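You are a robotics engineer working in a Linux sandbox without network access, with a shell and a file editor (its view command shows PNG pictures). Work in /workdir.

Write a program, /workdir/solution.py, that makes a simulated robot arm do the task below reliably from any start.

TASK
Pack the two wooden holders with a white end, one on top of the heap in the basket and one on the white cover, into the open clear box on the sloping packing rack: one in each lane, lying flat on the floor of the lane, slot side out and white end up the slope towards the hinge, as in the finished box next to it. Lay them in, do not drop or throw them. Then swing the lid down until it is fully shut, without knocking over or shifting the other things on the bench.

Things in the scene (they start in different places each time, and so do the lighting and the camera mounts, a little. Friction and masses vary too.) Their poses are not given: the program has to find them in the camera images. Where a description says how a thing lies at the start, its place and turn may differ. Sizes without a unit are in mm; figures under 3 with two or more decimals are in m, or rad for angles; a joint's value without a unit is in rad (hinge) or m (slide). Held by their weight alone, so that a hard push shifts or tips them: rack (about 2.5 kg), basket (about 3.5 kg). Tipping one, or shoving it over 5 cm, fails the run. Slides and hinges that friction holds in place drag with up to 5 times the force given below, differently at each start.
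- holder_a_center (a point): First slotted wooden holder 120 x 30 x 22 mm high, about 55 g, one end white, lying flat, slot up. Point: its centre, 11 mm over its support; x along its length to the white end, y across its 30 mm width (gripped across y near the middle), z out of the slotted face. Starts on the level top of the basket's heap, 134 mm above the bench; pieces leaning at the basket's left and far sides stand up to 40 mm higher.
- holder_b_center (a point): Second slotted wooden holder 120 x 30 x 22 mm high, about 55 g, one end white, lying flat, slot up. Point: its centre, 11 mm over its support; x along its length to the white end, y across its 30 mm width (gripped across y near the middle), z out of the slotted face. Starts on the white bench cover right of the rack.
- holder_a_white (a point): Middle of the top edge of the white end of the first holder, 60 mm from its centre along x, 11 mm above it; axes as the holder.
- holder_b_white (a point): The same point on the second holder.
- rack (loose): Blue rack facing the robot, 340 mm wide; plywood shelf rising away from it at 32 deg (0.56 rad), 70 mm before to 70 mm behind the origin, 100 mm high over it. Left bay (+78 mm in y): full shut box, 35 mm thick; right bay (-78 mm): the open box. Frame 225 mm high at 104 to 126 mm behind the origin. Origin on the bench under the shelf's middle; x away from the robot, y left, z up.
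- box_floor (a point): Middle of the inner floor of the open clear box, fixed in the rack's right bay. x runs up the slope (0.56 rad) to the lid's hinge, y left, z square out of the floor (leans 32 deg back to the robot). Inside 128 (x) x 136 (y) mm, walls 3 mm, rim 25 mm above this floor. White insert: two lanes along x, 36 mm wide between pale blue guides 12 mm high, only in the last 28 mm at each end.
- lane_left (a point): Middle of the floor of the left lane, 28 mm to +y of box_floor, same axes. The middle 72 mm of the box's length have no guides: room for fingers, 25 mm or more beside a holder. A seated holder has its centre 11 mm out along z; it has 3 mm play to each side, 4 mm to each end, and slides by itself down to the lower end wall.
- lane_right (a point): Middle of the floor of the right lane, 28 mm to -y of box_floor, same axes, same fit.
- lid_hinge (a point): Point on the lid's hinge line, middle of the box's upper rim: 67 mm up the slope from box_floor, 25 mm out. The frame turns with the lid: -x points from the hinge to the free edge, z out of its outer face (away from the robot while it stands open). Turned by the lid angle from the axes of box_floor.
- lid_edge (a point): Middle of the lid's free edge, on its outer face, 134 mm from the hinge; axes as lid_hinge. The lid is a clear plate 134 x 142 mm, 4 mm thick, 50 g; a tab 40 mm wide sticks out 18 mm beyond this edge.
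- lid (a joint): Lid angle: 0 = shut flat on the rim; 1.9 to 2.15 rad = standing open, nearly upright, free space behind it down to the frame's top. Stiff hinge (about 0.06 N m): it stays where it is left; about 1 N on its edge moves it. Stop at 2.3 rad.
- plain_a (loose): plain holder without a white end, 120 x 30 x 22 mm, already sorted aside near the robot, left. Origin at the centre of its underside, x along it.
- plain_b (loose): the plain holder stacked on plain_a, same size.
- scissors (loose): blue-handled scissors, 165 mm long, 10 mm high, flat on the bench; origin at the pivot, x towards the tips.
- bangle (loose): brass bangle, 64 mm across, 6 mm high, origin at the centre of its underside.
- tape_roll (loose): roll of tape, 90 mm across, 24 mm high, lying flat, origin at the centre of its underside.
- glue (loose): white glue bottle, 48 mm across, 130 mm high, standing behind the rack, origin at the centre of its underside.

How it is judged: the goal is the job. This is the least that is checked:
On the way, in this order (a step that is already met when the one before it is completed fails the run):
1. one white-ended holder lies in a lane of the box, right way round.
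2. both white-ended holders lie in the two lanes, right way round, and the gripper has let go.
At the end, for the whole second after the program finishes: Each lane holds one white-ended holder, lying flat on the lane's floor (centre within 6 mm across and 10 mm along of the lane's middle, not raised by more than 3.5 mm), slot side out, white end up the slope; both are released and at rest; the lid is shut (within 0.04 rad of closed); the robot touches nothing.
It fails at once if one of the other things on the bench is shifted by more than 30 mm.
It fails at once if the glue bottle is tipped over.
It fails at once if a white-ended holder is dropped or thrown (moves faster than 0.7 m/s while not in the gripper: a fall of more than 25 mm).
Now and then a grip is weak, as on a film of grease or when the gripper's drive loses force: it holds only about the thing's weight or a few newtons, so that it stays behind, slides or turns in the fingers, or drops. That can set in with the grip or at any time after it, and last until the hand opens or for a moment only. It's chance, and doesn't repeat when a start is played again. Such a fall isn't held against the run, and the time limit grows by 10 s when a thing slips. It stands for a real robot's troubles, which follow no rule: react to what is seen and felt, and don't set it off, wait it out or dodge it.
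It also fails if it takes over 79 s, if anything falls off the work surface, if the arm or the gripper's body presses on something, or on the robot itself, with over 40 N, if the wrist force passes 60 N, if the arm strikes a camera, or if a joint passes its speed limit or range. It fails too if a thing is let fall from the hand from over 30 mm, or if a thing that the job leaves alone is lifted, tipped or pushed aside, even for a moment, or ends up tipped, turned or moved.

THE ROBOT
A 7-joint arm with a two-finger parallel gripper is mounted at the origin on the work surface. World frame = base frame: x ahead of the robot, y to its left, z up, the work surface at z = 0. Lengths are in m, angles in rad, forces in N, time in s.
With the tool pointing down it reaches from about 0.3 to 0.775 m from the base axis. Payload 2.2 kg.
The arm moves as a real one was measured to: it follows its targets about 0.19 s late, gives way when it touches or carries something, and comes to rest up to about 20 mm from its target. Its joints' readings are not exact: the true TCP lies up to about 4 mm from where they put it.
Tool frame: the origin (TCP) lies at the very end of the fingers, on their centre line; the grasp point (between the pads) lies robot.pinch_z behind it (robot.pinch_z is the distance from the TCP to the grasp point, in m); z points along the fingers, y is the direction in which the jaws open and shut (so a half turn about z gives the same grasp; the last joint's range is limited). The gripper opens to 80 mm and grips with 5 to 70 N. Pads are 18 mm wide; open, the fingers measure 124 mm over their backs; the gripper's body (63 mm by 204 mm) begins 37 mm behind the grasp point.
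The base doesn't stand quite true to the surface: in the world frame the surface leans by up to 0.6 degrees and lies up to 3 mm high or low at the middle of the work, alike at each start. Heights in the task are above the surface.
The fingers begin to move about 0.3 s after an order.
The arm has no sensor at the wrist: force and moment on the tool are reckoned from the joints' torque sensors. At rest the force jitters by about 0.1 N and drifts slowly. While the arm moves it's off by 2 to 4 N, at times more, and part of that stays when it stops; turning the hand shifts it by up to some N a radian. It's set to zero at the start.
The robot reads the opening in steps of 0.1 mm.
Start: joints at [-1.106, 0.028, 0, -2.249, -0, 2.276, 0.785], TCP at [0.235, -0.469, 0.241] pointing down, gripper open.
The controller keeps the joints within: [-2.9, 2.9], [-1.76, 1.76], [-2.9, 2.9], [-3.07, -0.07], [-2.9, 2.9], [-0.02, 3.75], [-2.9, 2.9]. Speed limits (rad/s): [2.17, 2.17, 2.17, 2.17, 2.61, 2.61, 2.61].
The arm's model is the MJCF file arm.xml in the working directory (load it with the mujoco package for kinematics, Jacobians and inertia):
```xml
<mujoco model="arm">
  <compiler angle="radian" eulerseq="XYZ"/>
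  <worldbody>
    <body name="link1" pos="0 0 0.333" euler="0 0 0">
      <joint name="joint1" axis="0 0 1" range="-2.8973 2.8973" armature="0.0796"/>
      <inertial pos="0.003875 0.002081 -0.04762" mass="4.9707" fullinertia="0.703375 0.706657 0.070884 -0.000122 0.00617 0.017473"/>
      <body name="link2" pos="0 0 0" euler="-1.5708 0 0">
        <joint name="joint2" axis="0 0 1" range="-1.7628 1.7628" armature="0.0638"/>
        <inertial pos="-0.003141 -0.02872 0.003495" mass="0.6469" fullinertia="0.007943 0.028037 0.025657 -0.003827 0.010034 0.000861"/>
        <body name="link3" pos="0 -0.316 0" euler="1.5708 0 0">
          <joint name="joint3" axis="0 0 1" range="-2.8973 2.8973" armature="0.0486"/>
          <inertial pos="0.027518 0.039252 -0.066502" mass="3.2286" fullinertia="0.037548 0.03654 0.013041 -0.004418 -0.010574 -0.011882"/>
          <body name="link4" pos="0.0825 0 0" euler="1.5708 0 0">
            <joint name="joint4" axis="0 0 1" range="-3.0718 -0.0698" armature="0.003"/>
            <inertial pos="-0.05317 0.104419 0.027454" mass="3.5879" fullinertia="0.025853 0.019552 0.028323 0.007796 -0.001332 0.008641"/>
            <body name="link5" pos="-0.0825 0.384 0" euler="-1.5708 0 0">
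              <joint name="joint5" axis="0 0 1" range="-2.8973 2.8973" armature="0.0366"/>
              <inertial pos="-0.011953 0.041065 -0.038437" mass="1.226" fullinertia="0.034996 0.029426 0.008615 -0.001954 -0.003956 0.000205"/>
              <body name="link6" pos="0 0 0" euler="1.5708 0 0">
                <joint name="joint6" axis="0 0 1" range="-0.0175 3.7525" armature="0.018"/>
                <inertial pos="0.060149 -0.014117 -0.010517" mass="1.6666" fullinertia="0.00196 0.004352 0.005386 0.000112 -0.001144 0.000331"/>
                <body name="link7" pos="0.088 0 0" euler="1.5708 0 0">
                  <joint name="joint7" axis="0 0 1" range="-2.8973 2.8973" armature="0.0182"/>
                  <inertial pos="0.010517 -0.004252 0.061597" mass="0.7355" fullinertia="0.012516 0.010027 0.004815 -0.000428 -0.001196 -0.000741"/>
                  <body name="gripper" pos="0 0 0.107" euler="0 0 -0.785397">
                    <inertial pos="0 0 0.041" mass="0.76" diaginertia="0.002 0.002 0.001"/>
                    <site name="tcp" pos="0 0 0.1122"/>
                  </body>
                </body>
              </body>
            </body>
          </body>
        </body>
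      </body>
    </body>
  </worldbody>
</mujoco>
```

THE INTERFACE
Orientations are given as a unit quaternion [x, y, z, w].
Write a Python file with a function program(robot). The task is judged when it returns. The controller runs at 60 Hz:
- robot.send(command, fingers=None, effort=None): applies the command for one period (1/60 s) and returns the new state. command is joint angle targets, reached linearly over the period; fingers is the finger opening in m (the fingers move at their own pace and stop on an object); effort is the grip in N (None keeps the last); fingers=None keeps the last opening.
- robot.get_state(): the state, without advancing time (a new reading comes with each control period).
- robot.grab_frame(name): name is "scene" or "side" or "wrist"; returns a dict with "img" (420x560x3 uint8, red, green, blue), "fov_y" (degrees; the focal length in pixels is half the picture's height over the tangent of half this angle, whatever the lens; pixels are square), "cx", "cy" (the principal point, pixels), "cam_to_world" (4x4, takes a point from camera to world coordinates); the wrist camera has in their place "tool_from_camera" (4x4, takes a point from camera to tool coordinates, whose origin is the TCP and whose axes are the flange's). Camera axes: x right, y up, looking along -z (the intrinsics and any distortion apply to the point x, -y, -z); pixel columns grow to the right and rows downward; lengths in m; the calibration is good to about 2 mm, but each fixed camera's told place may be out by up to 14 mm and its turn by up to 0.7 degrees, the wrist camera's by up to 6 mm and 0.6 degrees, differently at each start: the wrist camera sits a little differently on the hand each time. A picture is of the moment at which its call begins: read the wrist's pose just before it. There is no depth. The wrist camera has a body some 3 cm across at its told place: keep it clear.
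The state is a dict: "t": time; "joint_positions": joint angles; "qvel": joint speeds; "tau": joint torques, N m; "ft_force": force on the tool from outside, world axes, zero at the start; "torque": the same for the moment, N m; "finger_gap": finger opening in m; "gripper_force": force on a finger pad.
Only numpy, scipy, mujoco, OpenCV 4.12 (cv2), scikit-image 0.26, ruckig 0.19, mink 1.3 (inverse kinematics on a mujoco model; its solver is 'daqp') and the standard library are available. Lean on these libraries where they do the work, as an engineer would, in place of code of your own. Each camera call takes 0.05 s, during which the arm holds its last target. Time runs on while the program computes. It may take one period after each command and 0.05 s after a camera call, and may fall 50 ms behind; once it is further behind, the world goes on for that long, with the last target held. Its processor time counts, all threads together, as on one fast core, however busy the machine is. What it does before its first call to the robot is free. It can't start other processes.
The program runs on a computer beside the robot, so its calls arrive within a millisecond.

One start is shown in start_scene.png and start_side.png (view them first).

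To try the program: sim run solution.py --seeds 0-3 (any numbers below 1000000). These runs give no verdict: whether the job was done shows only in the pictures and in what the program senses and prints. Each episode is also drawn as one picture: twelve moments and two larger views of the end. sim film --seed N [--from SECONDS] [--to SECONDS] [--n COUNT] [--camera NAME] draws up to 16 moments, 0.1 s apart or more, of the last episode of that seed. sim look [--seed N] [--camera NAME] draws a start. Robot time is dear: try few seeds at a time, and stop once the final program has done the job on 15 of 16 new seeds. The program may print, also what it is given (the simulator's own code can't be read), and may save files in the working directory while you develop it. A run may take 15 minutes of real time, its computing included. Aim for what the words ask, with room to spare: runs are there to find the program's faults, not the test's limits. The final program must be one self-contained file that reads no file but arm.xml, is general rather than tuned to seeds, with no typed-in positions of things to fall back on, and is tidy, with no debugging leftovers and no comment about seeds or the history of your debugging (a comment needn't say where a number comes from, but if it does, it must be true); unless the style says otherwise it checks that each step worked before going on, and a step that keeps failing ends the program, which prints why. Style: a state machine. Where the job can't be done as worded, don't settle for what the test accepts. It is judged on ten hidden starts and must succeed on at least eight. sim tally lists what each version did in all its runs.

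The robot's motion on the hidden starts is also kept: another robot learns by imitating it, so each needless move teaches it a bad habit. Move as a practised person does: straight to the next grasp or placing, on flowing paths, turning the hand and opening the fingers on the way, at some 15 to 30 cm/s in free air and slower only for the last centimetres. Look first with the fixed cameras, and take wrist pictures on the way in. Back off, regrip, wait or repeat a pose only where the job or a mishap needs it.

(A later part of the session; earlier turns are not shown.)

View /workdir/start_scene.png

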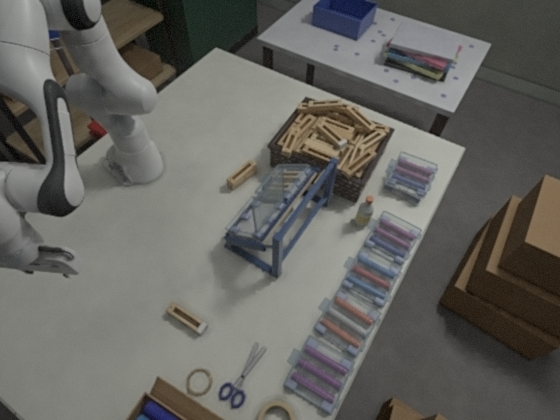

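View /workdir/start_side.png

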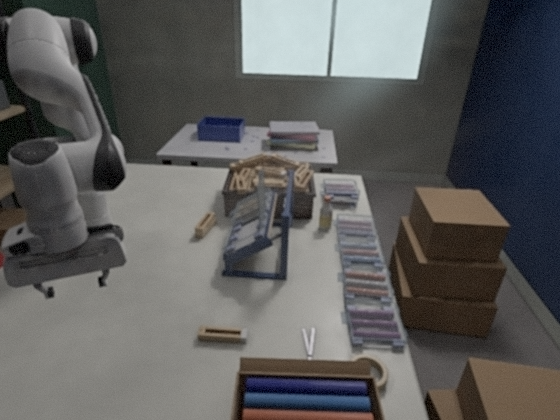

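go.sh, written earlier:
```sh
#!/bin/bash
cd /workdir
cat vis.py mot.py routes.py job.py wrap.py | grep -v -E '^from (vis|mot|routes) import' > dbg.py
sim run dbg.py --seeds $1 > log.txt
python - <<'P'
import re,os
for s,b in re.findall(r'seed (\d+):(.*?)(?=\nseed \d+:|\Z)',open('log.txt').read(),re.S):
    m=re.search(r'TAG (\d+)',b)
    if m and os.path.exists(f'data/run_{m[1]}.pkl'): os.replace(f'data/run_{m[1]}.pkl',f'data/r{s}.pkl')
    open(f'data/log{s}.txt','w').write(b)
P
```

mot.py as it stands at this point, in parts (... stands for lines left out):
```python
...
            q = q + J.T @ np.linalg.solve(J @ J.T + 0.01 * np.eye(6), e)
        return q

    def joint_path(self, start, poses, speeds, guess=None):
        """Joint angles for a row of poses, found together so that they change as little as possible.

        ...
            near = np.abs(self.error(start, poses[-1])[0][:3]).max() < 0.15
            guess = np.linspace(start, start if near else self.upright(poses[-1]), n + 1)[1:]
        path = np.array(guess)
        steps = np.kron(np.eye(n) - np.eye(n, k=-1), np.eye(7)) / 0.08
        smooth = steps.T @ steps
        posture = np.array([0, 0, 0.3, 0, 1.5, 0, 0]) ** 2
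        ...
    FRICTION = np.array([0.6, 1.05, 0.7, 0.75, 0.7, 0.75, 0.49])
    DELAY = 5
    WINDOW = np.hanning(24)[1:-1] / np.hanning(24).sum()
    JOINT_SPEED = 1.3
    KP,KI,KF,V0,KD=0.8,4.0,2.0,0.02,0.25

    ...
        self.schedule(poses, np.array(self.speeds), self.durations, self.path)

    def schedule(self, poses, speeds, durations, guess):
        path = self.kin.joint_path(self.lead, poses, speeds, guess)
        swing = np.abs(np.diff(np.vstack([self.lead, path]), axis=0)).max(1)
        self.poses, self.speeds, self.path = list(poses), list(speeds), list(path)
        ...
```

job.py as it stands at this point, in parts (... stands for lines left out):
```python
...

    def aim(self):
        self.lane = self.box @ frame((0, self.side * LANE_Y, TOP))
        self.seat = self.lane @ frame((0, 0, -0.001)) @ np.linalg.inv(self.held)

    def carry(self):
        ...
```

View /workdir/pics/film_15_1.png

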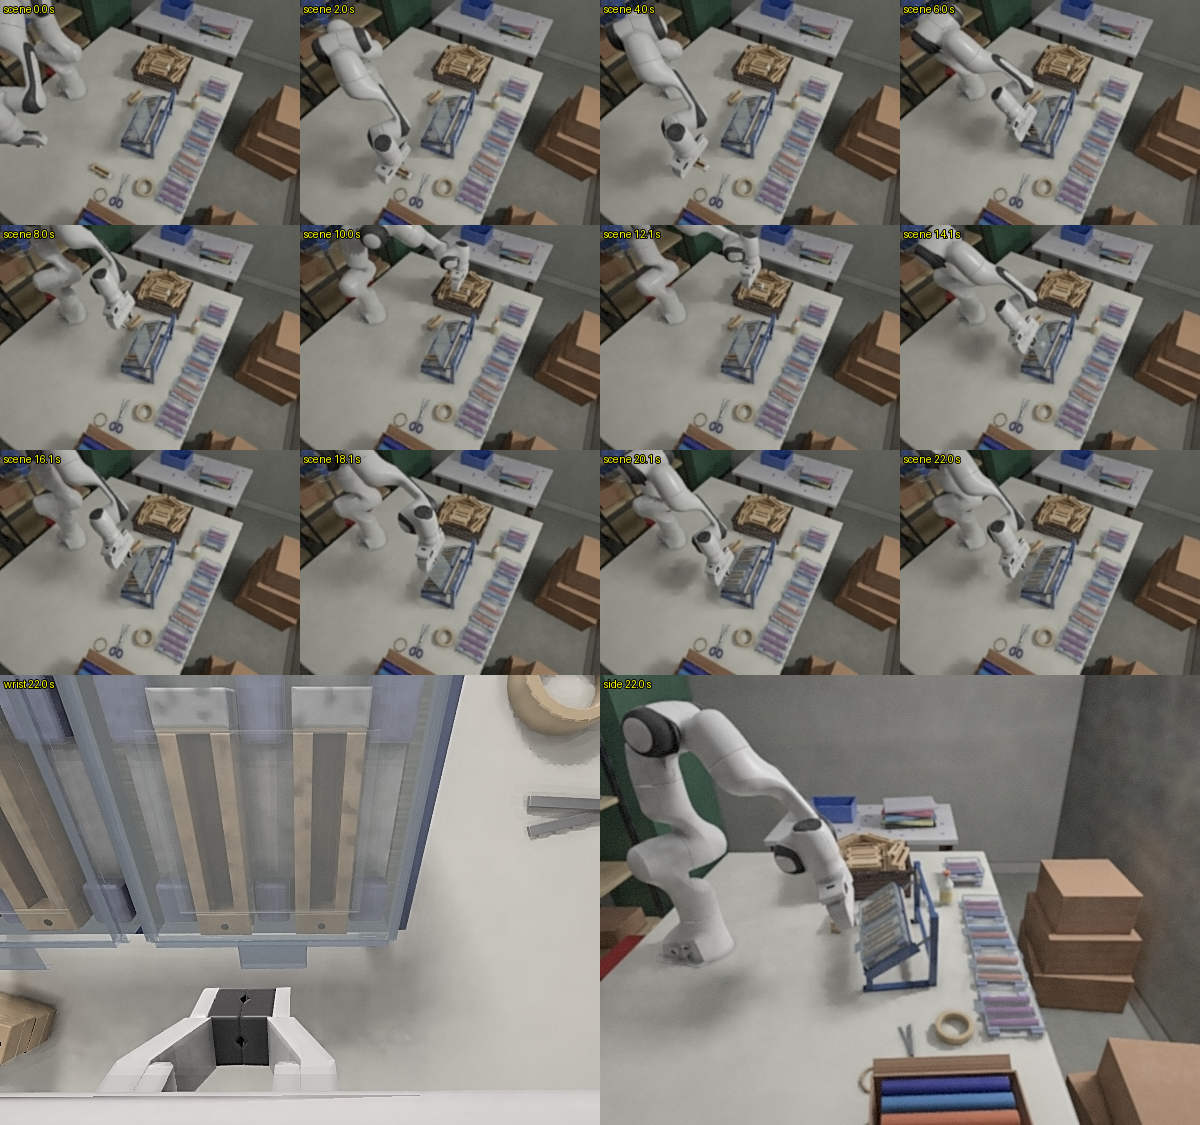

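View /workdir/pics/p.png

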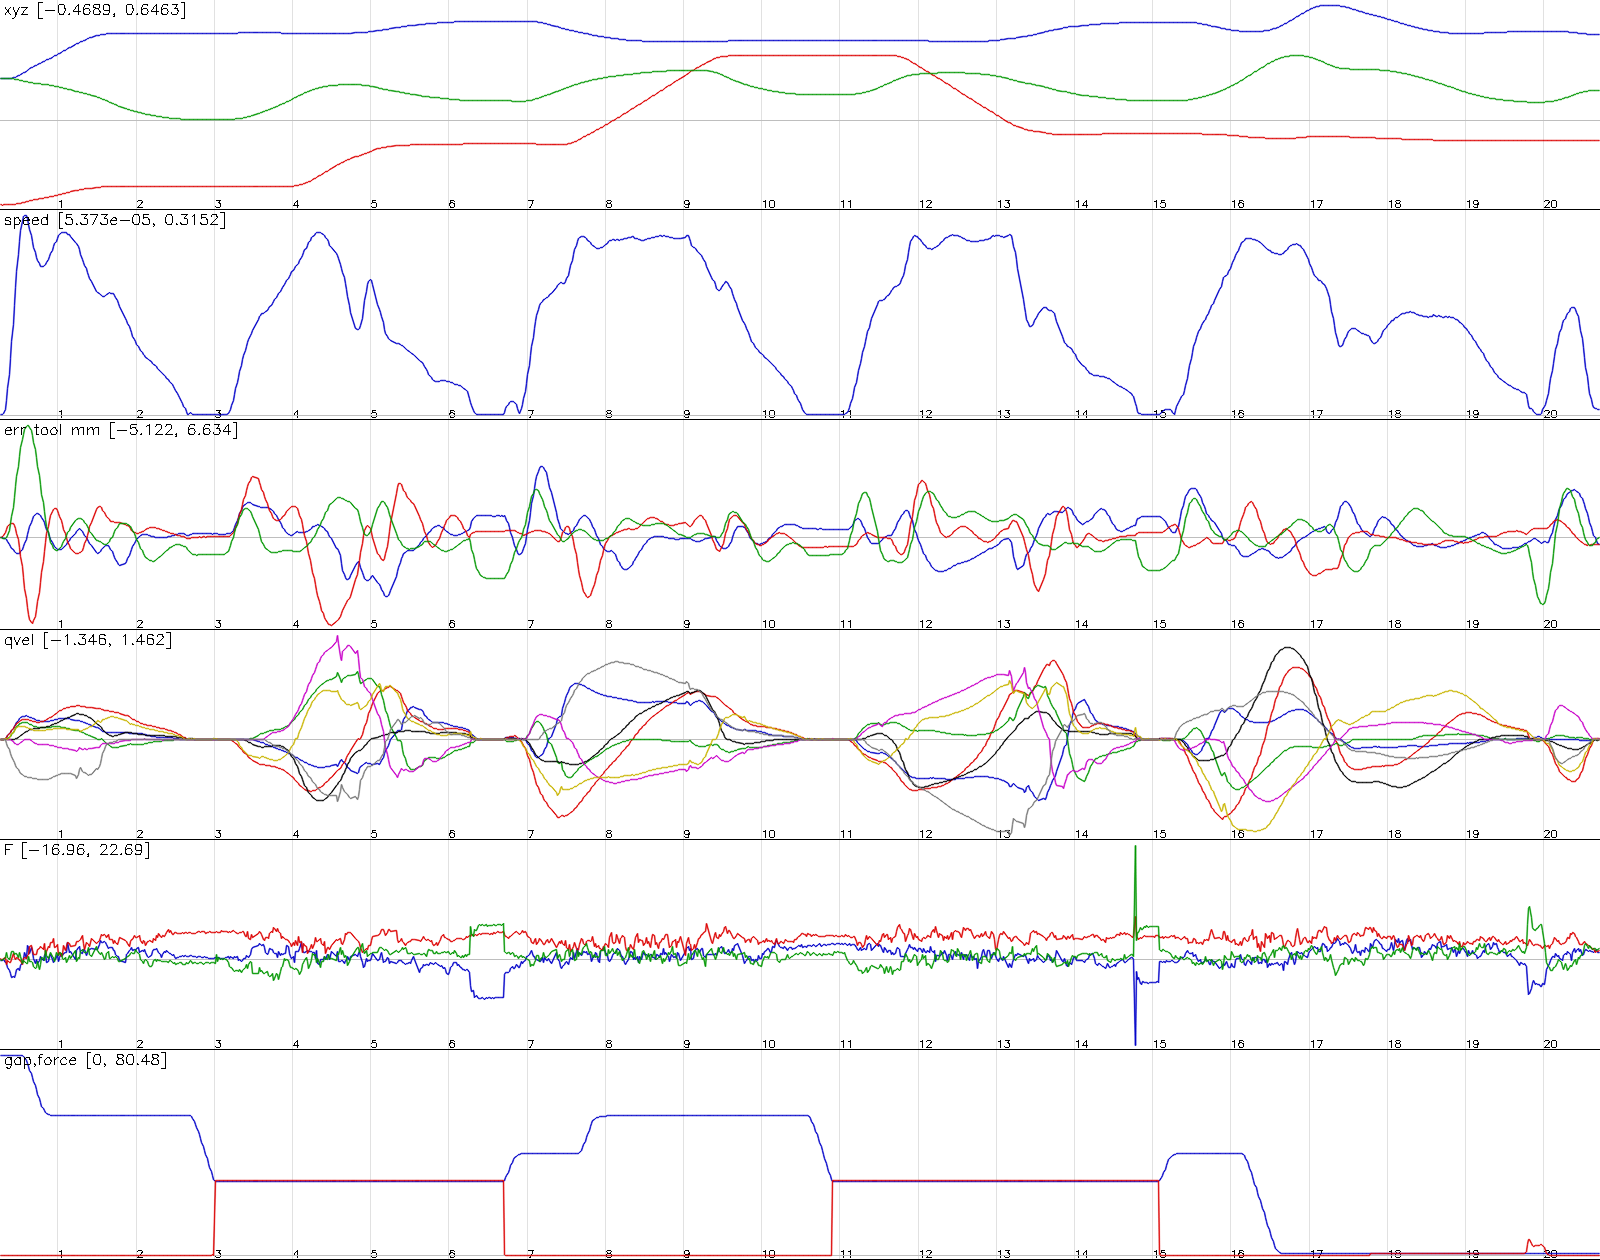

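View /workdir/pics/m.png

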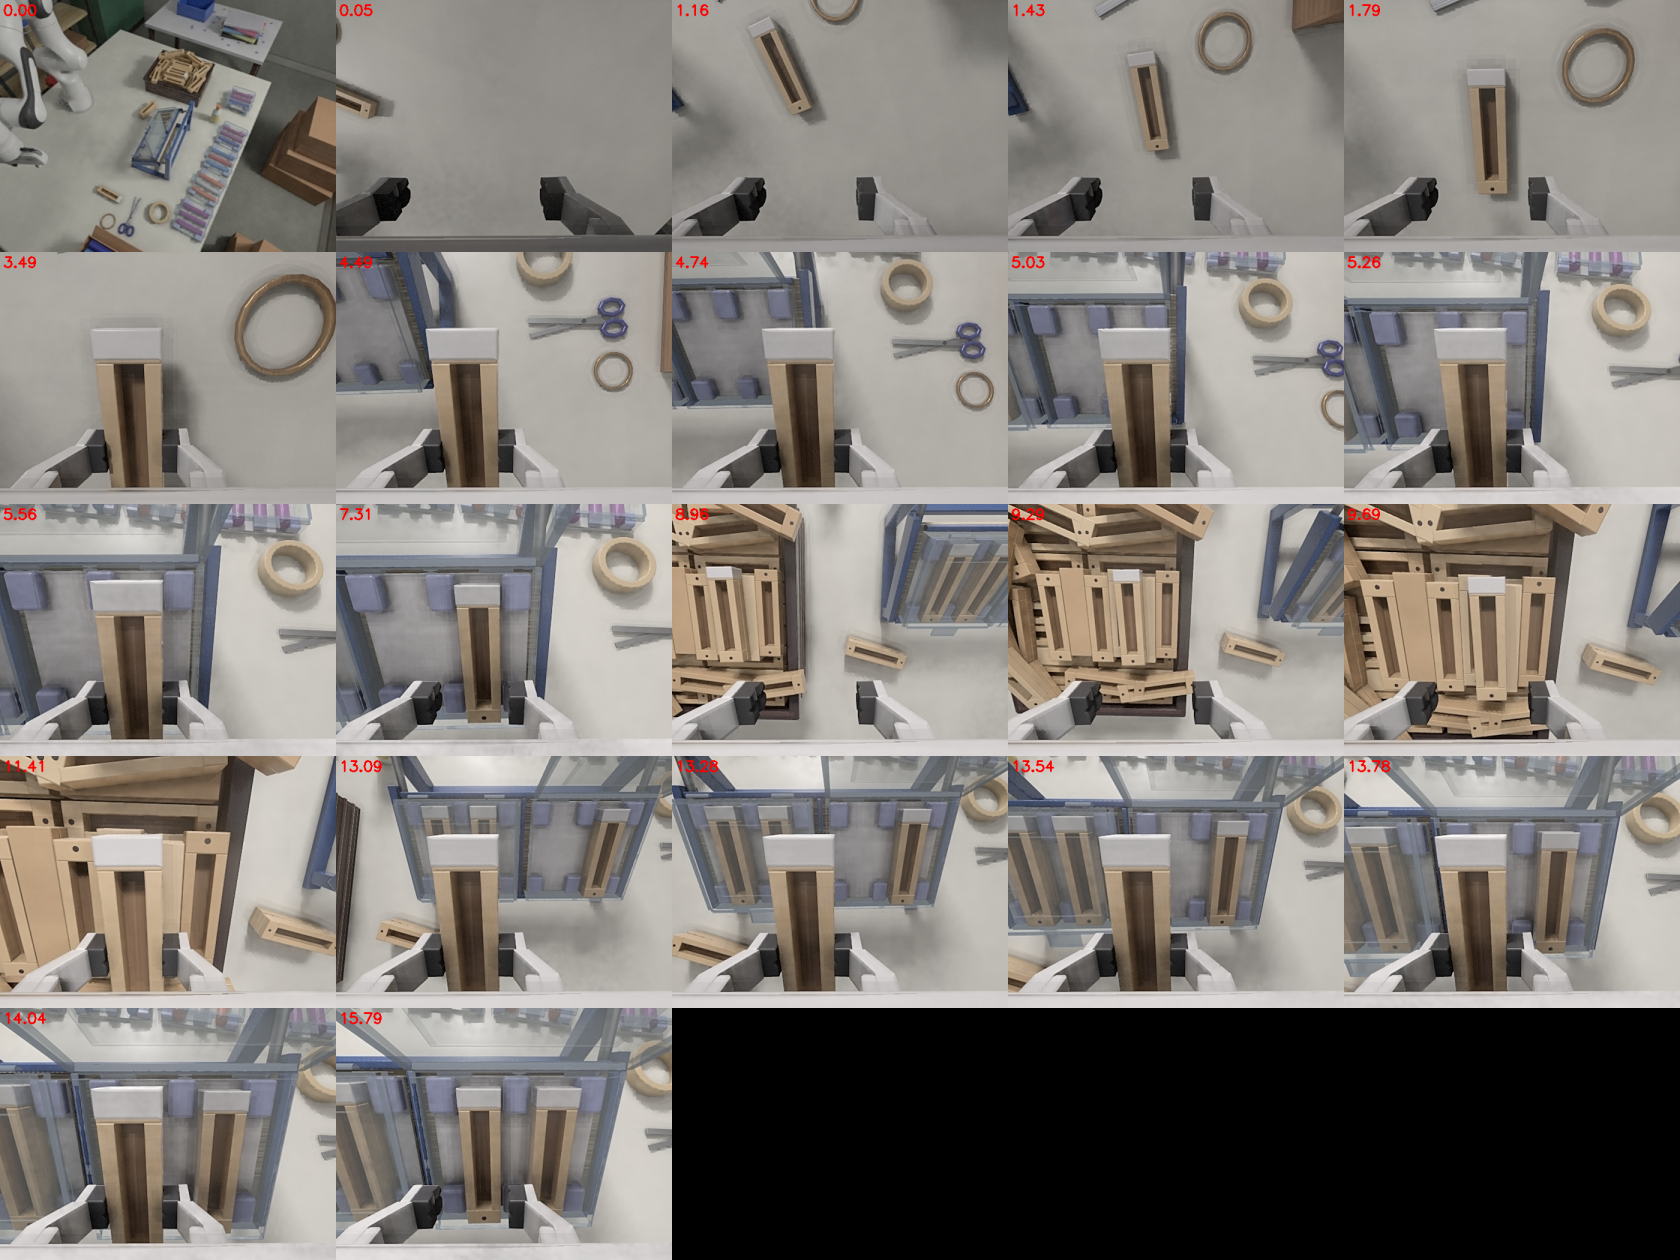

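```bash
cd /workdir; python - <<'E'
s=open('mot.py').read()
s=s.replace("def joint_path(self, start, poses, speeds, guess=None):","def joint_path(self, start, poses, speeds, durations, guess=None):")
s=s.replace("steps = np.kron(np.eye(n) - np.eye(n, k=-1), np.eye(7)) / 0.08","steps = np.kron((np.eye(n) - np.eye(n, k=-1)) * np.sqrt(19 / np.array(durations))[:, None], np.eye(7))")
s=s.replace("self.kin.joint_path(self.lead, poses, speeds, guess)","self.kin.joint_path(self.lead, poses, speeds, durations, guess)")
s=s.replace("JOINT_SPEED = 1.3","JOINT_SPEED = 1.5")
open('mot.py','w').write(s)
s=open('job.py').read()
s=s.replace("self.lane @ frame((0, 0, -0.001)) @","self.lane @")
open('job.py','w').write(s)
E
time ./go.sh 2-7; cat log.txt
```

```text
seed 2: ran (21.93 s, 0.15 s of it while the program computed)
  peaks (forces smoothed over 0.04 s; joint_speed as a share of its limit): {'wrist_N': 10.16, 'joint_speed': 0.68}
  printed:
    0.00 STATE survey
    0.10 calib 1.000 [ 5.97 -2.7   0.64]
    0.25 survey 0.3719388 0.8771757 0.70582575 [ 604.9  -11.4    0.  -120.     0.     0. ] [ 498.2 -325.    11.   362.7    0.     0. ] [ 447.   344.1  145.  -613.6    0.     0. ]
    0.25 STATE next_holder
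    0.25 STATE reach
    1.23   find 0.95071673
    1.23   holder 0.952 0.952 [ 493.5 -342.6   13.3  366.2   -0.3   -0.1]
    1.52   holder 0.952 0.952 [ 494.4 -342.3   12.9  366.     0.5   -0.2]
    1.88   holder 0.981 0.981 [ 494.1 -341.7   12.2  365.1    2.2   -0.4]
    2.42 STATE grip
    3.03   grip 0.030 30.006 [ 0.19  0.42 -0.28] [ 0.25  0.11 -0.98  0.38  2.25 -1.38]
    3.03 STATE carry
    3.57   held 0.933 0.538 [ 0.64  0.13 -0.54 -0.04 -5.96  3.88] 29.997
    4.55   held 0.836 0.490 [ 0.58  0.14 -0.96 -0.01 -8.08  4.26] 29.996
    4.55   box 0.585 0.287 [ 599.1 -109.5  107.3 -124.9 -560.1    2.3] [  8.57 -20.02  -1.44  -0.32  -0.12  -4.18]
    4.80   held 0.569 0.356 [-0.9   0.33 -6.07 -0.1   4.3   5.53] 29.997
    4.80   box 0.844 0.704 [ 600.1 -108.4  106.9 -117.3 -559.9   -1.9] [  9.01 -18.8   -2.28  -0.47   0.1    2.31]
    5.05   held 0.565 0.375 [ -2.16   0.01 -11.78  -0.05   2.83   3.39] 29.997
    5.05   box 0.971 0.620 [ 600.6 -107.9  106.9 -116.3 -559.9   -1.1] [ 0.39  0.52 -0.24  1.4   0.03  0.86]
    5.28   held 0.917 0.529 [ 0.44  0.14 -1.05 -0.03 -2.92  5.22] 29.997
    5.28   box 0.908 0.546 [ 600.5 -107.8  106.7 -118.3 -559.8    0.2] [-0.17  0.09 -0.03  0.17  0.04 -1.74]
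    5.55   held 0.934 0.548 [ 0.3   0.15 -1.21 -0.03  1.11  6.36] 29.997
    5.55   box 0.756 0.315 [ 600.4 -107.7  106.1 -119.7 -560.     0.7] [-0.49  0.12 -0.49 -0.26 -0.15 -1.14]
    5.55 STATE lower
    6.45   press False -0.441
    6.45   at [ 0.93 -0.27  1.66 -0.87 -1.95  1.31]
    6.45 STATE release
    6.82 STATE next_holder
    6.82 STATE reach
    7.42   seated 0.990 0.990 [-3.1  -0.23  2.93 -0.02  6.12  2.19]
    8.97   find 0.76844436
    8.97   holder 0.394 0.394 [ 513.2  258.5  134.3 1953.9   -0.     0. ]
    9.37   find 0.94579476
    9.37   holder 0.942 0.942 [ 454.5  325.9  152.3 -579.5    0.2   -0.1]
    9.72   holder 1.000 1.000 [ 454.8  325.8  150.9 -576.2    1.4    0.2]
    10.28 STATE grip
    10.90   grip 0.030 30.009 [ 0.25 -1.3  -0.44] [ 0.34 -0.59 -0.93  0.69 -1.55 -1.4 ]
    10.90 STATE carry
    11.43   held 0.787 0.462 [-1.76  0.05 -1.5   0.03 21.1   0.33] 30.000
    12.98   held 0.787 0.462 [ -0.97   0.01  -1.94   0.01 -13.16   3.12] 30.000
    12.98   box 0.685 0.685 [ 600.4 -108.8  108.9 -119.3 -560.1   -1.5] [ 1.61 -1.17  2.31 -1.95 -0.08  0.33]
    13.17   held 0.885 0.519 [ -0.02  -0.05  -0.8    0.07 -39.79   5.44] 30.000
    13.17   box 0.766 0.667 [ 599.8 -107.9  109.3 -117.7 -560.4   -1.4] [-0.31  0.92  0.69  0.97 -0.33  1.32]
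    13.38   held 0.836 0.490 [ -0.53   0.05  -1.98   0.12 -30.75   2.21] 30.000
    13.38   box 0.841 0.639 [ 599.9 -107.4  108.7 -116.4 -560.7   -0.6] [-0.3   0.5  -0.55  1.47 -0.29  1.11]
    13.58   held 0.918 0.538 [ -0.34   0.06  -1.44   0.17 -34.     2.42] 30.000
    13.58   box 0.793 0.426 [ 600.2 -107.7  107.1 -117.5 -560.5    0.2] [-0.64 -0.3  -1.53  0.23  0.2  -0.88]
    13.85   held 0.820 0.481 [ -0.83   0.1   -2.37   0.23 -23.47   1.32] 30.000
    13.85   box 0.648 0.324 [ 599.6 -107.   107.8 -115.8 -560.    -1.2] [-0.17  0.6   0.96 -0.54  0.43  1.4 ]
    13.85 STATE lower
    14.75   press False 3.834
    14.75   at [ 0.84  0.13  1.04  1.14 -1.37 -1.88]
    14.75 STATE release
    15.12 STATE shut_lid
    15.80   seated 0.981 0.981 [-3.38 -0.19  1.45 -1.05 16.38  1.25]
    19.75   press True 7.827
    19.75   lid [-54.44   0.11  31.15] [-55.     0.    31.31]
    TAG 27061
seed 3: ran (21.83 s, 0.15 s of it while the program computed)
  peaks (forces smoothed over 0.04 s; joint_speed as a share of its limit): {'wrist_N': 11.67, 'joint_speed': 0.66}
  printed:
    0.00 STATE survey
    0.10 calib 0.929 [ 1.01 -1.84  3.65]
    0.25 survey 0.6330771 0.83090943 0.67990357 [ 588.4  -15.8    0.  -110.     0.     0. ] [ 443.6 -360.9   11.  -463.6    0.     0. ] [ 544.6  358.3  145.  -291.8    0.     0. ]
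    0.25 STATE next_holder
    0.25 STATE reach
    1.05   find 0.9367755
    1.05   holder 0.971 0.971 [ 435.  -362.2   12.8 -467.     0.3   -0.5]
    1.32   holder 0.971 0.971 [ 435.5 -362.2   13.5 -462.7    0.6   -0.5]
    1.68   holder 0.981 0.981 [ 436.2 -361.7   13.3 -461.6    2.7   -0.7]
    2.22 STATE grip
    2.83   grip 0.030 30.010 [-1.33 -1.42 -2.44] [ 0.19 -0.01 -0.9   1.72  1.53 -0.8 ]
    2.83 STATE carry
    3.37   held 0.933 0.538 [-0.2  -0.   -1.98  0.04  6.46  0.1 ] 30.000
    4.47   held 0.950 0.548 [-0.11 -0.01 -1.54  0.06 11.13  3.59] 30.000
    4.47   box 0.722 0.361 [ 577.3  -99.1  110.1 -128.5 -559.9   10.3] [  3.39  -6.09   5.08   0.51   0.06 -15.69]
    4.68   held 0.885 0.519 [-0.28  0.02 -1.5   0.1  26.08  6.56] 30.000
    4.68   box 0.847 0.565 [ 577.7  -98.3  109.8 -119.9 -560.   -13.2] [  3.46  -5.18   4.73 -18.48   0.04  -8.38]
    4.88   held 0.948 0.529 [-0.43 -0.1  -0.4   0.11 44.44  5.63] 30.000
    4.88   box 0.851 0.583 [ 578.4  -97.4  109.1 -120.3 -559.9   -0.6] [ 0.18  0.98 -0.95 12.34  0.14 -0.38]
    5.15   held 0.867 0.500 [-0.39 -0.09 -1.29  0.21 32.21  7.11] 30.000
    5.15   box 0.880 0.407 [ 579.   -96.6  108.1 -122.  -559.1    0.7] [-0.15  0.79 -1.13  0.47  0.82 -1.44]
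    5.40   held 0.885 0.519 [-0.35 -0.08 -1.47  0.24 26.75  6.24] 30.000
    5.40   box 0.775 0.287 [ 579.   -96.7  107.6 -121.4 -558.9   -0.1] [-0.22 -0.01 -0.45 -0.48  0.17  0.52]
    5.40 STATE lower
    6.32   press False 6.953
    6.32   at [ 0.49  0.48  1.27  0.69 -0.44 -0.67]
    6.32 STATE release
    6.68 STATE next_holder
    6.68 STATE reach
    7.28   seated 1.000 1.000 [-3.58  1.26  0.76  0.94 13.56  1.25]
    8.80   find 0.9278101
    8.80   holder 0.889 0.846 [ 547.5  359.6  151.6 -303.5   -0.2    0.9]
    9.18   holder 0.923 0.923 [ 548.   359.8  151.3 -305.5   -0.     0.2]
    9.55   holder 0.981 0.981 [ 547.6  360.1  150.7 -304.7    0.     0.1]
    10.10 STATE grip
    10.72   grip 0.030 30.010 [-1.56 -1.4  -2.  ] [ 0.28 -0.44 -1.14  1.69 -2.03 -1.3 ]
    10.72 STATE carry
    11.27   held 0.885 0.519 [-1.02 -0.18 -1.87  0.04 10.29  0.67] 30.000
    12.85   held 0.852 0.500 [-0.86 -0.1  -2.59  0.03 -2.81  0.65] 30.000
    12.85   box 0.713 0.713 [ 578.7  -96.5  108.3 -122.3 -559.8   -0. ] [ 0.1   0.15  0.77 -0.4  -0.95 -0.73]
    13.02   held 0.869 0.510 [-0.87 -0.09 -2.58  0.08 -2.75  1.25] 30.000
    13.02   box 0.828 0.759 [ 578.4  -95.9  108.9 -121.6 -560.1   -0.6] [-0.02  0.53  0.76 -0.19 -0.24  0.61]
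    13.23   held 0.836 0.490 [-0.82 -0.06 -2.51  0.14 -4.32  0.06] 30.000
    13.23   box 0.838 0.620 [ 578.5  -95.9  108.5 -121.1 -560.     0.1] [-0.19  0.02 -0.43  0.99  0.11  0.41]
    13.45   held 0.852 0.500 [-0.95 -0.04 -2.29  0.2   3.24 -0.23] 30.000
    13.45   box 0.857 0.500 [ 578.6  -96.3  107.8 -120.8 -560.3   -0.2] [-0.17 -0.42 -0.66 -0.15 -0.32  0.24]
    13.70   held 0.836 0.490 [-0.91 -0.05 -2.26  0.26  1.85  0.43] 30.000
    13.70   box 0.792 0.389 [ 578.7  -96.7  107.5 -120.1 -560.3   -0.8] [-0.1  -0.39 -0.36 -0.21 -0.02  0.63]
    13.70 STATE lower
    14.62   press False 2.243
    14.62   at [ 0.41  0.4   0.69  0.11  0.27 -0.71]
    14.62 STATE release
    14.98 STATE shut_lid
    15.67   seated 1.000 1.000 [-3.27  0.82  0.79  0.22 17.94  0.44]
    19.65   press True 7.859
    19.65   lid [-54.45   0.06  30.65] [-55.     0.    31.31]
    TAG 45440
seed 4: ran (21.62 s, 0.07 s of it while the program computed)
  peaks (forces smoothed over 0.04 s; joint_speed as a share of its limit): {'wrist_N': 10.49, 'joint_speed': 0.68}
  printed:
    0.00 STATE survey
    0.10 calib 1.000 [ 0.61 -1.41 -3.6 ]
    0.17 survey 0.42023236 0.82899976 0.6835702 [ 607.1   -9.7    0.  -120.     0.     0. ] [ 469.6 -308.1   11.  -332.7    0.     0. ] [ 533.9  311.   145.  -130.9    0.     0. ]
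    0.17 STATE next_holder
    0.17 STATE reach
    1.12   find 0.9551827
    1.12   holder 0.971 0.971 [ 476.5 -312.7   12.3 -332.9   -0.1   -1. ]
    1.43   holder 0.990 0.990 [ 477.1 -312.6   13.  -328.8    0.8   -0.7]
    1.76   holder 0.952 0.952 [ 478.  -312.2   13.4 -328.     2.4   -0.5]
    2.31 STATE grip
    2.92   grip 0.030 30.010 [1.95 1.26 1.18] [ 0.19  0.06 -0.92  1.81  1.55 -0.81]
    2.92 STATE carry
    3.46   held 0.929 0.500 [-0.32  0.09 -1.76  0.   15.72  3.01] 30.000
    4.36   held 0.895 0.490 [-0.29  0.07 -2.14  0.04 11.97  6.15] 30.000
    4.36   box 0.630 0.269 [ 607.9 -102.2  110.7 -130.7 -559.9  -12.6] [ 15.29 -13.73  -1.7  -18.29   0.16  -9.1 ]
    4.61   held 0.860 0.471 [-0.3   0.08 -1.78  0.05 18.98  6.74] 30.000
    4.61   box 0.873 0.639 [ 609.7  -98.8  108.  -125.3 -560.1    2.1] [ 15.03 -10.16  -4.76  -0.75  -0.08  -4.46]
    4.89   held 0.893 0.481 [-0.43  0.06 -1.33  0.06 30.7   7.98] 30.000
    4.89   box 0.906 0.537 [ 610.3  -97.9  107.9 -126.7 -559.7    0.5] [ 0.42  0.98 -0.28 -2.28  0.39 -1.22]
    5.11   held 0.877 0.481 [-0.48  0.   -1.64  0.1  31.41  8.41] 30.000
    5.11   box 0.982 0.500 [ 610.4  -97.8  107.6 -126.  -558.9   -1. ] [-0.14  0.15 -0.27 -1.18  0.76  0.57]
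    5.34   held 0.927 0.490 [-0.49 -0.   -1.38  0.12 33.38  7.84] 30.000
    5.34   box 0.895 0.315 [ 610.4  -97.8  107.2 -126.1 -558.9    0.6] [-0.19 -0.   -0.44  1.54  0.05 -0.09]
    5.34 STATE lower
    6.24   press False 5.118
    6.24   at [ 0.48  0.12  1.87 -0.16 -0.04 -0.41]
    6.24 STATE release
    6.61 STATE next_holder
    6.61 STATE reach
    7.22   seated 1.000 0.942 [-3.68  0.94  0.69  0.69 23.54  1.88]
    8.54   find 0.9307491
    8.54   holder 0.807 0.644 [ 549.8  294.4  154.3 -124.6    0.3    0.4]
    8.86   holder 0.942 0.942 [ 550.6  296.6  150.7 -119.1   -0.3   -0.1]
    9.31   holder 0.981 0.981 [ 550.4  297.1  150.7 -118.5   -0.5    0.3]
    9.86 STATE grip
    10.47   grip 0.030 30.010 [2.95 0.31 0.73] [ 0.39 -0.32 -1.12  1.87 -1.41 -0.63]
    10.47 STATE carry
    11.03   held 0.793 0.442 [-1.02  0.01 -5.16  0.01 23.55  1.84] 30.000
    12.38   held 0.828 0.462 [-1.04  0.07 -4.5   0.03 34.17  1.25] 30.000
    12.38   box 0.741 0.741 [ 610.1  -97.5  108.8 -127.3 -559.7   -0.3] [ 0.55  0.22  1.56 -1.51 -0.82 -0.94]
    12.54   held 0.793 0.442 [-1.14  0.02 -4.13  0.11 42.16  3.24] 30.000
    12.54   box 0.824 0.778 [ 609.8  -97.1  109.1 -126.7 -559.5   -0.2] [-0.13  0.35  0.48  0.39  0.16  0.44]
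    12.78   held 0.879 0.490 [-1.15  0.03 -4.17  0.15 43.89  3.49] 30.000
    12.78   box 0.882 0.620 [ 609.8  -97.   108.5 -125.  -559.8   -0.3] [-0.31  0.1  -0.56  0.8  -0.23  1.48]
    12.97   held 0.966 0.538 [-1.17 -0.   -3.35  0.21 52.2   4.73] 30.000
    12.97   box 0.847 0.463 [ 610.   -97.2  107.9 -125.6 -560.1    0.3] [-0.16 -0.13 -0.64  0.32 -0.35 -0.55]
    13.24   held 0.862 0.481 [-1.28  0.02 -4.01  0.22 52.3   4.21] 30.000
    13.24   box 0.816 0.370 [ 610.1  -97.4  107.8 -124.8 -560.1   -0.9] [ 0.07 -0.23 -0.13 -0.75  0.01  0.71]
    13.24 STATE lower
    14.14   press False 1.877
    14.14   at [ 0.39  0.42  0.71  0.05  0.68 -0.64]
    14.14 STATE release
    14.51 STATE shut_lid
    15.19   seated 1.000 0.942 [-3.53  0.86  0.47  0.12 21.19  2.15]
    19.44   press True 7.161
    19.44   lid [-54.29   0.06  30.27] [-55.     0.    31.31]
    TAG 13003
seed 5: ran (22.11 s, 0.19 s of it while the program computed)
  peaks (forces smoothed over 0.04 s; joint_speed as a share of its limit): {'wrist_N': 9.37, 'joint_speed': 0.67}
  printed:
    0.00 STATE survey
    0.10 calib 1.000 [-2.43 -3.33 -1.58]
    0.29 survey 0.7306267 0.88014644 0.70398057 [595.9  72.    0.  -60.    0.    0. ] [ 443.6 -281.9   11.   553.6    0.     0. ] [ 388.   429.2  145.  -362.7    0.     0. ]
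    0.29 STATE next_holder
    0.29 STATE reach
    1.32   find 0.91606116
    1.32   holder 0.942 0.942 [ 438.3 -282.6   13.4  561.5    0.2   -0.1]
    1.64   holder 0.962 0.962 [ 439.2 -281.9   14.3  562.9   -0.1    0.4]
    1.99   holder 0.990 0.990 [ 439.5 -280.7   13.8  565.8    1.3    0.3]
    2.54 STATE grip
    3.16   grip 0.030 30.009 [-0.39 -4.17  0.52] [ 0.08  0.22 -0.82 -0.38  2.01 -0.31]
    3.16 STATE carry
    3.69   held 0.945 0.500 [ 0.1   0.06 -1.16  0.07 23.63  5.87] 30.000
    4.84   held 0.982 0.519 [ 0.05  0.09 -0.93  0.05 26.78  4.39] 30.000
    4.84   box 0.837 0.380 [ 592.9   -7.6  106.7  -65.  -560.1    1.8] [ 4.69 -1.66  0.23 -0.86 -0.07 -4.27]
    5.06   held 0.982 0.519 [-0.16  0.04 -0.8   0.11 38.97  6.66] 30.000
    5.06   box 0.878 0.731 [ 593.4   -6.9  107.8  -61.9 -559.9    0.2] [ 5.66 -0.9   0.92 -0.84  0.13 -1.61]
    5.28   held 1.000 0.519 [-0.29 -0.08  0.03  0.11 53.5   6.01] 30.000
    5.28   box 0.899 0.574 [ 593.4   -6.2  108.6  -64.2 -559.6    0.7] [ 0.38  0.71  0.71 -0.67  0.28 -1.93]
    5.49   held 0.981 0.510 [-0.31 -0.05 -0.73  0.21 49.62  8.09] 30.000
    5.49   box 0.821 0.296 [ 593.6   -5.7  108.1  -64.2 -559.9   -0. ] [-0.14  0.48 -0.53 -0.77 -0.29 -0.03]
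    5.76   held 0.944 0.490 [-0.21 -0.08 -0.52  0.24 46.71  7.58] 30.000
    5.76   box 0.837 0.333 [ 593.4   -5.3  108.   -65.1 -559.6    0.2] [-0.23  0.35  0.07 -0.25  0.23 -0.77]
    5.76 STATE lower
    6.67   press False 6.255
    6.67   at [ 0.4  -0.64  2.94 -0.75 -0.8   1.11]
    6.67 STATE release
    7.04 STATE next_holder
    7.04 STATE reach
    7.66   seated 1.000 0.933 [-3.82  0.25  0.86  1.19 19.71  2.13]
    9.19   find 0.5867443
    9.19   holder 0.294 0.240 [  458.2   475.1   151.9 -1812.2    -0.     -0. ]
    9.59   find 0.9249807
    9.59   holder 0.865 0.865 [ 392.6  432.4  153.3 -332.3    0.2   -0.2]
    9.93   holder 1.000 1.000 [ 391.9  433.2  152.2 -330.6    0.7    0.1]
    10.51 STATE grip
    11.12   grip 0.030 30.004 [ 0.43 -1.75  1.59] [ 0.11 -0.58 -1.01  0.92 -1.83 -1.34]
    11.12 STATE carry
    11.68   held 0.981 0.510 [-1.3  -0.09 -1.37  0.02 30.53  0.58] 29.992
    13.29   held 0.931 0.519 [-1.21  0.05 -5.65  0.01 31.02  1.46] 30.000
    13.29   box 0.769 0.769 [ 593.8   -5.6  109.4  -63.4 -560.2   -1.8] [ 1.04 -0.23  1.   -1.04 -0.6   1.48]
    13.46   held 0.914 0.510 [-1.31  0.05 -4.79  0.04 44.18  2.01] 30.000
    13.46   box 0.899 0.824 [ 593.1   -5.2  109.9  -64.  -561.    -0.2] [-0.31  0.37  0.78  1.22 -0.76 -0.53]
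    13.68   held 0.966 0.538 [-1.38  0.03 -4.92  0.06 48.3   2.21] 30.000
    13.68   box 0.878 0.602 [ 593.    -5.1  108.9  -65.1 -560.2    0.7] [-0.62  0.09 -0.83  0.33  0.79 -0.92]
    13.89   held 0.898 0.510 [-1.48  0.02 -3.76  0.13 64.26  3.07] 30.000
    13.89   box 0.833 0.417 [ 592.9   -5.2  108.8  -66.4 -560.6    0.7] [-0.11 -0.12 -0.05 -0.67 -0.35 -1.13]
    14.16   held 0.914 0.510 [-1.33  0.01 -4.32  0.07 52.98  2.01] 30.000
    14.16   box 0.804 0.343 [ 592.9   -5.2  108.4  -65.8 -560.2   -0.8] [-0.26 -0.04 -0.3  -1.15  0.38  0.52]
    14.16 STATE lower
    14.88   press True 7.139
    14.88   at [-0.32 -0.51  1.64 -0.13 -0.26  2.17]
    14.88 STATE release
    15.24 STATE shut_lid
    15.94   seated 1.000 0.942 [-3.51 -0.28  1.1   0.03 13.21  2.51]
    19.93   press True 7.455
    19.93   lid [-54.55  -0.45  30.39] [-55.     0.    31.31]
    TAG 61390
seed 6: ran (22.37 s, 0.13 s of it while the program computed)
  peaks (forces smoothed over 0.04 s; joint_speed as a share of its limit): {'wrist_N': 10.26, 'joint_speed': 0.68}
  printed:
    0.00 STATE survey
    0.10 calib 1.000 [ 1.32 -3.27  5.63]
    0.23 survey 0.66155475 0.85179424 0.55300665 [634.1 -49.9   0.  -20.    0.    0. ] [ 381.8 -280.5   11.   493.6    0.     0. ] [502.6 385.6 145.  362.7   0.    0. ]
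    0.23 STATE next_holder
    0.23 STATE reach
    1.20   find 0.9225495
    1.20   holder 0.942 0.942 [ 370.5 -287.3   13.2  481.4   -0.1   -0.9]
    1.53   holder 0.942 0.942 [ 371.3 -287.    14.1  484.3    0.4   -0.1]
    1.88   holder 0.981 0.981 [ 372.2 -286.    14.1  486.6    2.8   -0.5]
    2.43 STATE grip
    3.05   grip 0.030 30.009 [-2.85 -0.91  0.51] [ 0.07  0.19 -0.75 -0.58  1.85 -0.37]
    3.05 STATE carry
    3.58   held 0.750 0.462 [ 0.53 -0.02 -2.04  0.05  6.86  5.18] 30.000
    4.72   held 0.918 0.538 [ 0.44 -0.06 -1.75  0.06 10.91  3.87] 30.000
    4.72   box 0.714 0.231 [ 628.4 -137.1   98.7  -38.9 -559.9    9.9] [ -4.44  -9.23  -3.45  -0.17   0.06 -16.  ]
    4.90   held 0.917 0.529 [ 0.33 -0.02 -1.61  0.09 17.48  5.81] 30.000
    4.90   box 0.800 0.593 [ 626.4 -141.5  106.7  -44.1 -559.2   -6.3] [ -1.77 -13.65   4.31 -19.05   0.89 -20.41]
    5.07   held 0.934 0.548 [ 0.19 -0.16 -0.6   0.07 32.8   3.86] 30.000
    5.07   box 0.750 0.361 [ 626.7 -141.3  107.1  -41.3 -559.4   -1.6] [ 0.44  0.14  0.15  6.1  -0.23  2.34]
    5.32   held 0.934 0.548 [ 0.12 -0.09 -1.15  0.11 31.42  5.63] 30.000
    5.32   box 0.846 0.407 [ 627.6 -140.7  106.4  -39.2 -559.4   -0.6] [ 0.36  0.71 -1.03  2.09 -0.05  1.77]
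    5.58   held 0.918 0.538 [ 0.21 -0.13 -1.3   0.14 25.07  6.41] 30.000
    5.58   box 0.769 0.278 [ 627.8 -140.3  106.1  -39.4 -559.3    0.4] [-0.05  0.32 -0.34  0.99  0.16 -0.17]
    5.58 STATE lower
    6.50   press False 6.762
    6.50   at [ 0.3  -0.02  1.89 -0.61 -0.44  1.14]
    6.50 STATE release
    6.87 STATE next_holder
    6.87 STATE reach
    7.47   seated 1.000 1.000 [-3.27  0.43  1.35  1.21 13.98 -2.19]
    9.25   find 0.8748005
    9.25   holder 0.923 0.923 [507.7 371.  151.6 363.2  -0.2   0.7]
    9.55   holder 0.913 0.913 [507.9 371.5 151.5 360.8   0.1   0. ]
    10.00   holder 0.952 0.952 [507.6 372.2 151.1 361.7   1.9   0.1]
    10.55 STATE grip
    11.17   grip 0.030 30.009 [-6.64 -0.99  1.77] [ 0.54 -0.39 -1.1   1.96 -0.46 -0.86]
    11.17 STATE carry
    11.72   held 0.836 0.490 [-1.31 -0.07 -2.52  0.02 21.73  2.53] 29.997
    13.50   held 0.836 0.490 [-1.38 -0.04 -2.71  0.08 21.57  2.8 ] 29.997
    13.50   box 0.704 0.704 [ 627.5 -139.9  107.3  -41.6 -559.9    0.9] [ 0.42  0.4   1.18 -0.7  -0.62 -1.8 ]
    13.68   held 0.869 0.510 [-1.45 -0.05 -2.69  0.14 26.09  3.73] 29.997
    13.68   box 0.802 0.639 [ 627.2 -139.3  108.   -39.5 -559.5   -1. ] [ 0.06  0.65  0.83 -0.79  0.41  1.72]
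    13.88   held 0.902 0.529 [-1.36 -0.09 -1.72  0.2  31.21  4.72] 29.997
    13.88   box 0.787 0.583 [ 627.6 -139.4  107.1  -39.3 -559.9   -0.1] [-0.11 -0.13 -1.02  0.94 -0.44  0.17]
    14.12   held 0.869 0.510 [-1.23 -0.11 -1.16  0.24 30.55  5.23] 29.997
    14.12   box 0.811 0.398 [ 627.8 -139.9  106.6  -38.7 -560.1   -1. ] [-0.12 -0.46 -0.53 -0.52 -0.15  0.55]
    14.37   held 0.902 0.529 [-1.45 -0.08 -1.68  0.24 36.74  4.27] 29.997
    14.37   box 0.796 0.361 [ 627.5 -140.   106.6  -38.  -560.3   -0.8] [-0.25 -0.13  0.12  0.56 -0.19  0.6 ]
    14.37 STATE lower
    15.13   press True 7.062
    15.13   at [ 0.72  0.39  2.68  0.14 -0.56 -0.38]
    15.13 STATE release
    15.50 STATE shut_lid
    16.20   seated 1.000 1.000 [-3.22  0.53  0.67  1.27 25.04 -3.16]
    20.18   press True 7.258
    20.18   lid [-54.83   0.01  31.05] [-55.     0.    31.31]
    TAG 95893
seed 7: ran (21.64 s, 0.11 s of it while the program computed)
  peaks (forces smoothed over 0.04 s; joint_speed as a share of its limit): {'wrist_N': 9.03, 'joint_speed': 0.64}
  printed:
    0.00 STATE survey
    0.10 calib 1.000 [1.6  0.3  2.43]
    0.21 survey 0.74467826 0.8421858 0.5496128 [535.9 -42.    0.  -20.    0.    0. ] [ 407.9 -293.3   11.  -291.8    0.     0. ] [477.  321.4 145.  362.7   0.    0. ]
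    0.21 STATE next_holder
    0.21 STATE reach
    1.04   find 0.97699654
    1.04   holder 0.971 0.971 [ 410.2 -304.6   13.  -277.8    0.1   -1.2]
    1.32   holder 0.962 0.962 [ 411.4 -304.4   13.6 -271.3    0.9   -0.8]
    1.68   holder 0.981 0.981 [ 412.5 -303.8   13.9 -270.     2.6   -0.7]
    2.21 STATE grip
    2.83   grip 0.030 30.011 [-1.25  2.27 -0.49] [ 0.24 -0.11 -0.84  1.22  1.81 -0.54]
    2.83 STATE carry
    3.36   held 0.860 0.471 [ 0.07 -0.01 -0.23 -0.01 27.88  2.4 ] 30.000
    4.04   held 0.836 0.490 [-0.26  0.18 -1.34  0.04 36.6   2.9 ] 30.000
    4.04   box 0.840 0.194 [ 543.  -125.1   95.3    2.4 -559.9  -12.1] [  4.44  -4.9  -13.08  -0.23   0.    18.99]
    4.44   held 0.885 0.519 [ 0.04  0.1  -1.14  0.18 24.71  7.65] 29.999
    4.44   box 0.859 0.620 [ 542.3 -134.8  107.1  -14.3 -560.    -3.3] [ 10.26 -14.7   -2.83  -0.29   0.02   4.81]
    4.72   held 0.847 0.481 [ 0.04  0.07 -0.83  0.14 30.09  5.87] 30.000
    4.72   box 0.899 0.574 [ 542.9 -134.7  107.6  -14.6 -560.1   -0.2] [ 0.8   0.2   0.1   2.9  -0.11 -0.28]
    4.96   held 0.869 0.510 [-0.11  0.09 -1.34  0.2  30.4   6.91] 30.000
    4.96   box 0.887 0.509 [ 543.3 -134.3  107.9  -15.8 -559.2   -0.1] [ 0.57  0.41  0.1  -0.44  0.88 -0.94]
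    5.22   held 0.836 0.490 [-0.15  0.07 -1.32  0.26 32.67  7.5 ] 30.000
    5.22   box 0.805 0.306 [ 544.1 -134.1  107.2  -15.6 -559.1    0.2] [ 0.26  0.16 -1.01  0.3   0.14  0.09]
    5.22 STATE lower
    6.12   press False 6.284
    6.12   at [ 0.78  0.07  2.09 -2.98 -1.52  1.95]
    6.12 STATE release
    6.49 STATE next_holder
    6.49 STATE reach
    7.11   seated 1.000 1.000 [-3.61  0.28  1.67  0.68 17.1   2.8 ]
    8.62   find 0.9660472
    8.62   holder 0.923 0.923 [485.2 301.8 151.5 398.9   0.2  -0. ]
    8.94   holder 0.923 0.923 [485.9 302.4 151.7 400.4   0.2  -0.2]
    9.36   holder 0.971 0.971 [486.1 303.3 151.5 402.6   0.4  -0.1]
    9.93 STATE grip
    10.54   grip 0.030 30.011 [-2.15  1.47  0.34] [ 0.54 -0.49 -1.1   1.21  0.01 -0.3 ]
    10.54 STATE carry
    11.07   held 0.787 0.462 [-0.88  0.02 -2.13 -0.02 19.04  3.61] 30.000
    12.61   held 0.869 0.510 [-0.89  0.1  -2.42 -0.01 16.39  3.42] 30.000
    12.61   box 0.694 0.694 [ 542.9 -133.4  108.9  -14.1 -559.8   -1.8] [-0.14  0.65  2.05 -1.21 -0.69  1.27]
    12.79   held 0.852 0.500 [-0.8   0.11 -2.98  0.02  5.67  4.3 ] 30.000
    12.79   box 0.810 0.630 [ 542.3 -132.5  109.6  -12.6 -560.2   -1.2] [-0.17  0.94  0.9   1.5  -0.44  1.35]
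    12.99   held 0.852 0.500 [-0.88  0.09 -2.17  0.02 17.86  4.03] 30.000
    12.99   box 0.867 0.602 [ 542.2 -132.1  109.   -11.9 -560.1   -0.1] [-0.35  0.36 -0.45  1.43  0.06  0.54]
    13.22   held 0.966 0.548 [-0.86  0.01 -1.14  0.11 25.24  7.  ] 30.000
    13.22   box 0.830 0.407 [ 542.6 -132.2  107.9  -15.4 -560.3    2. ] [-0.32 -0.1  -1.14  0.24 -0.21 -2.91]
    13.49   held 0.817 0.471 [-1.06  0.04 -1.73  0.1  30.92  6.66] 30.000
    13.49   box 0.796 0.361 [ 542.6 -132.2  107.8  -15.7 -560.1   -0.2] [-0.01  0.03 -0.07 -2.37  0.23 -0.32]
    13.49 STATE lower
    14.38   press False 6.765
    14.38   at [ 0.57  0.36  2.04  0.02 -1.7   0.2 ]
    14.38 STATE release
    14.74 STATE shut_lid
    15.44   seated 1.000 1.000 [-3.24  0.94  0.38 -0.23 20.02  3.58]
    19.46   press True 7.192
    19.46   lid [-54.3   -0.2   30.17] [-55.     0.    31.31]
    TAG 79365
seed 2 drawn, picture: /workdir/pics/film_21_2.png
seed 3 drawn, picture: /workdir/pics/film_21_3.png
seed 4 drawn, picture: /workdir/pics/film_21_4.png
seed 5 drawn, picture: /workdir/pics/film_21_5.png
seed 6 drawn, picture: /workdir/pics/film_21_6.png
seed 7 drawn, picture: /workdir/pics/film_21_7.png
6 run

real	1m44.460s
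user	0m0.085s
sys	0m0.017s
```

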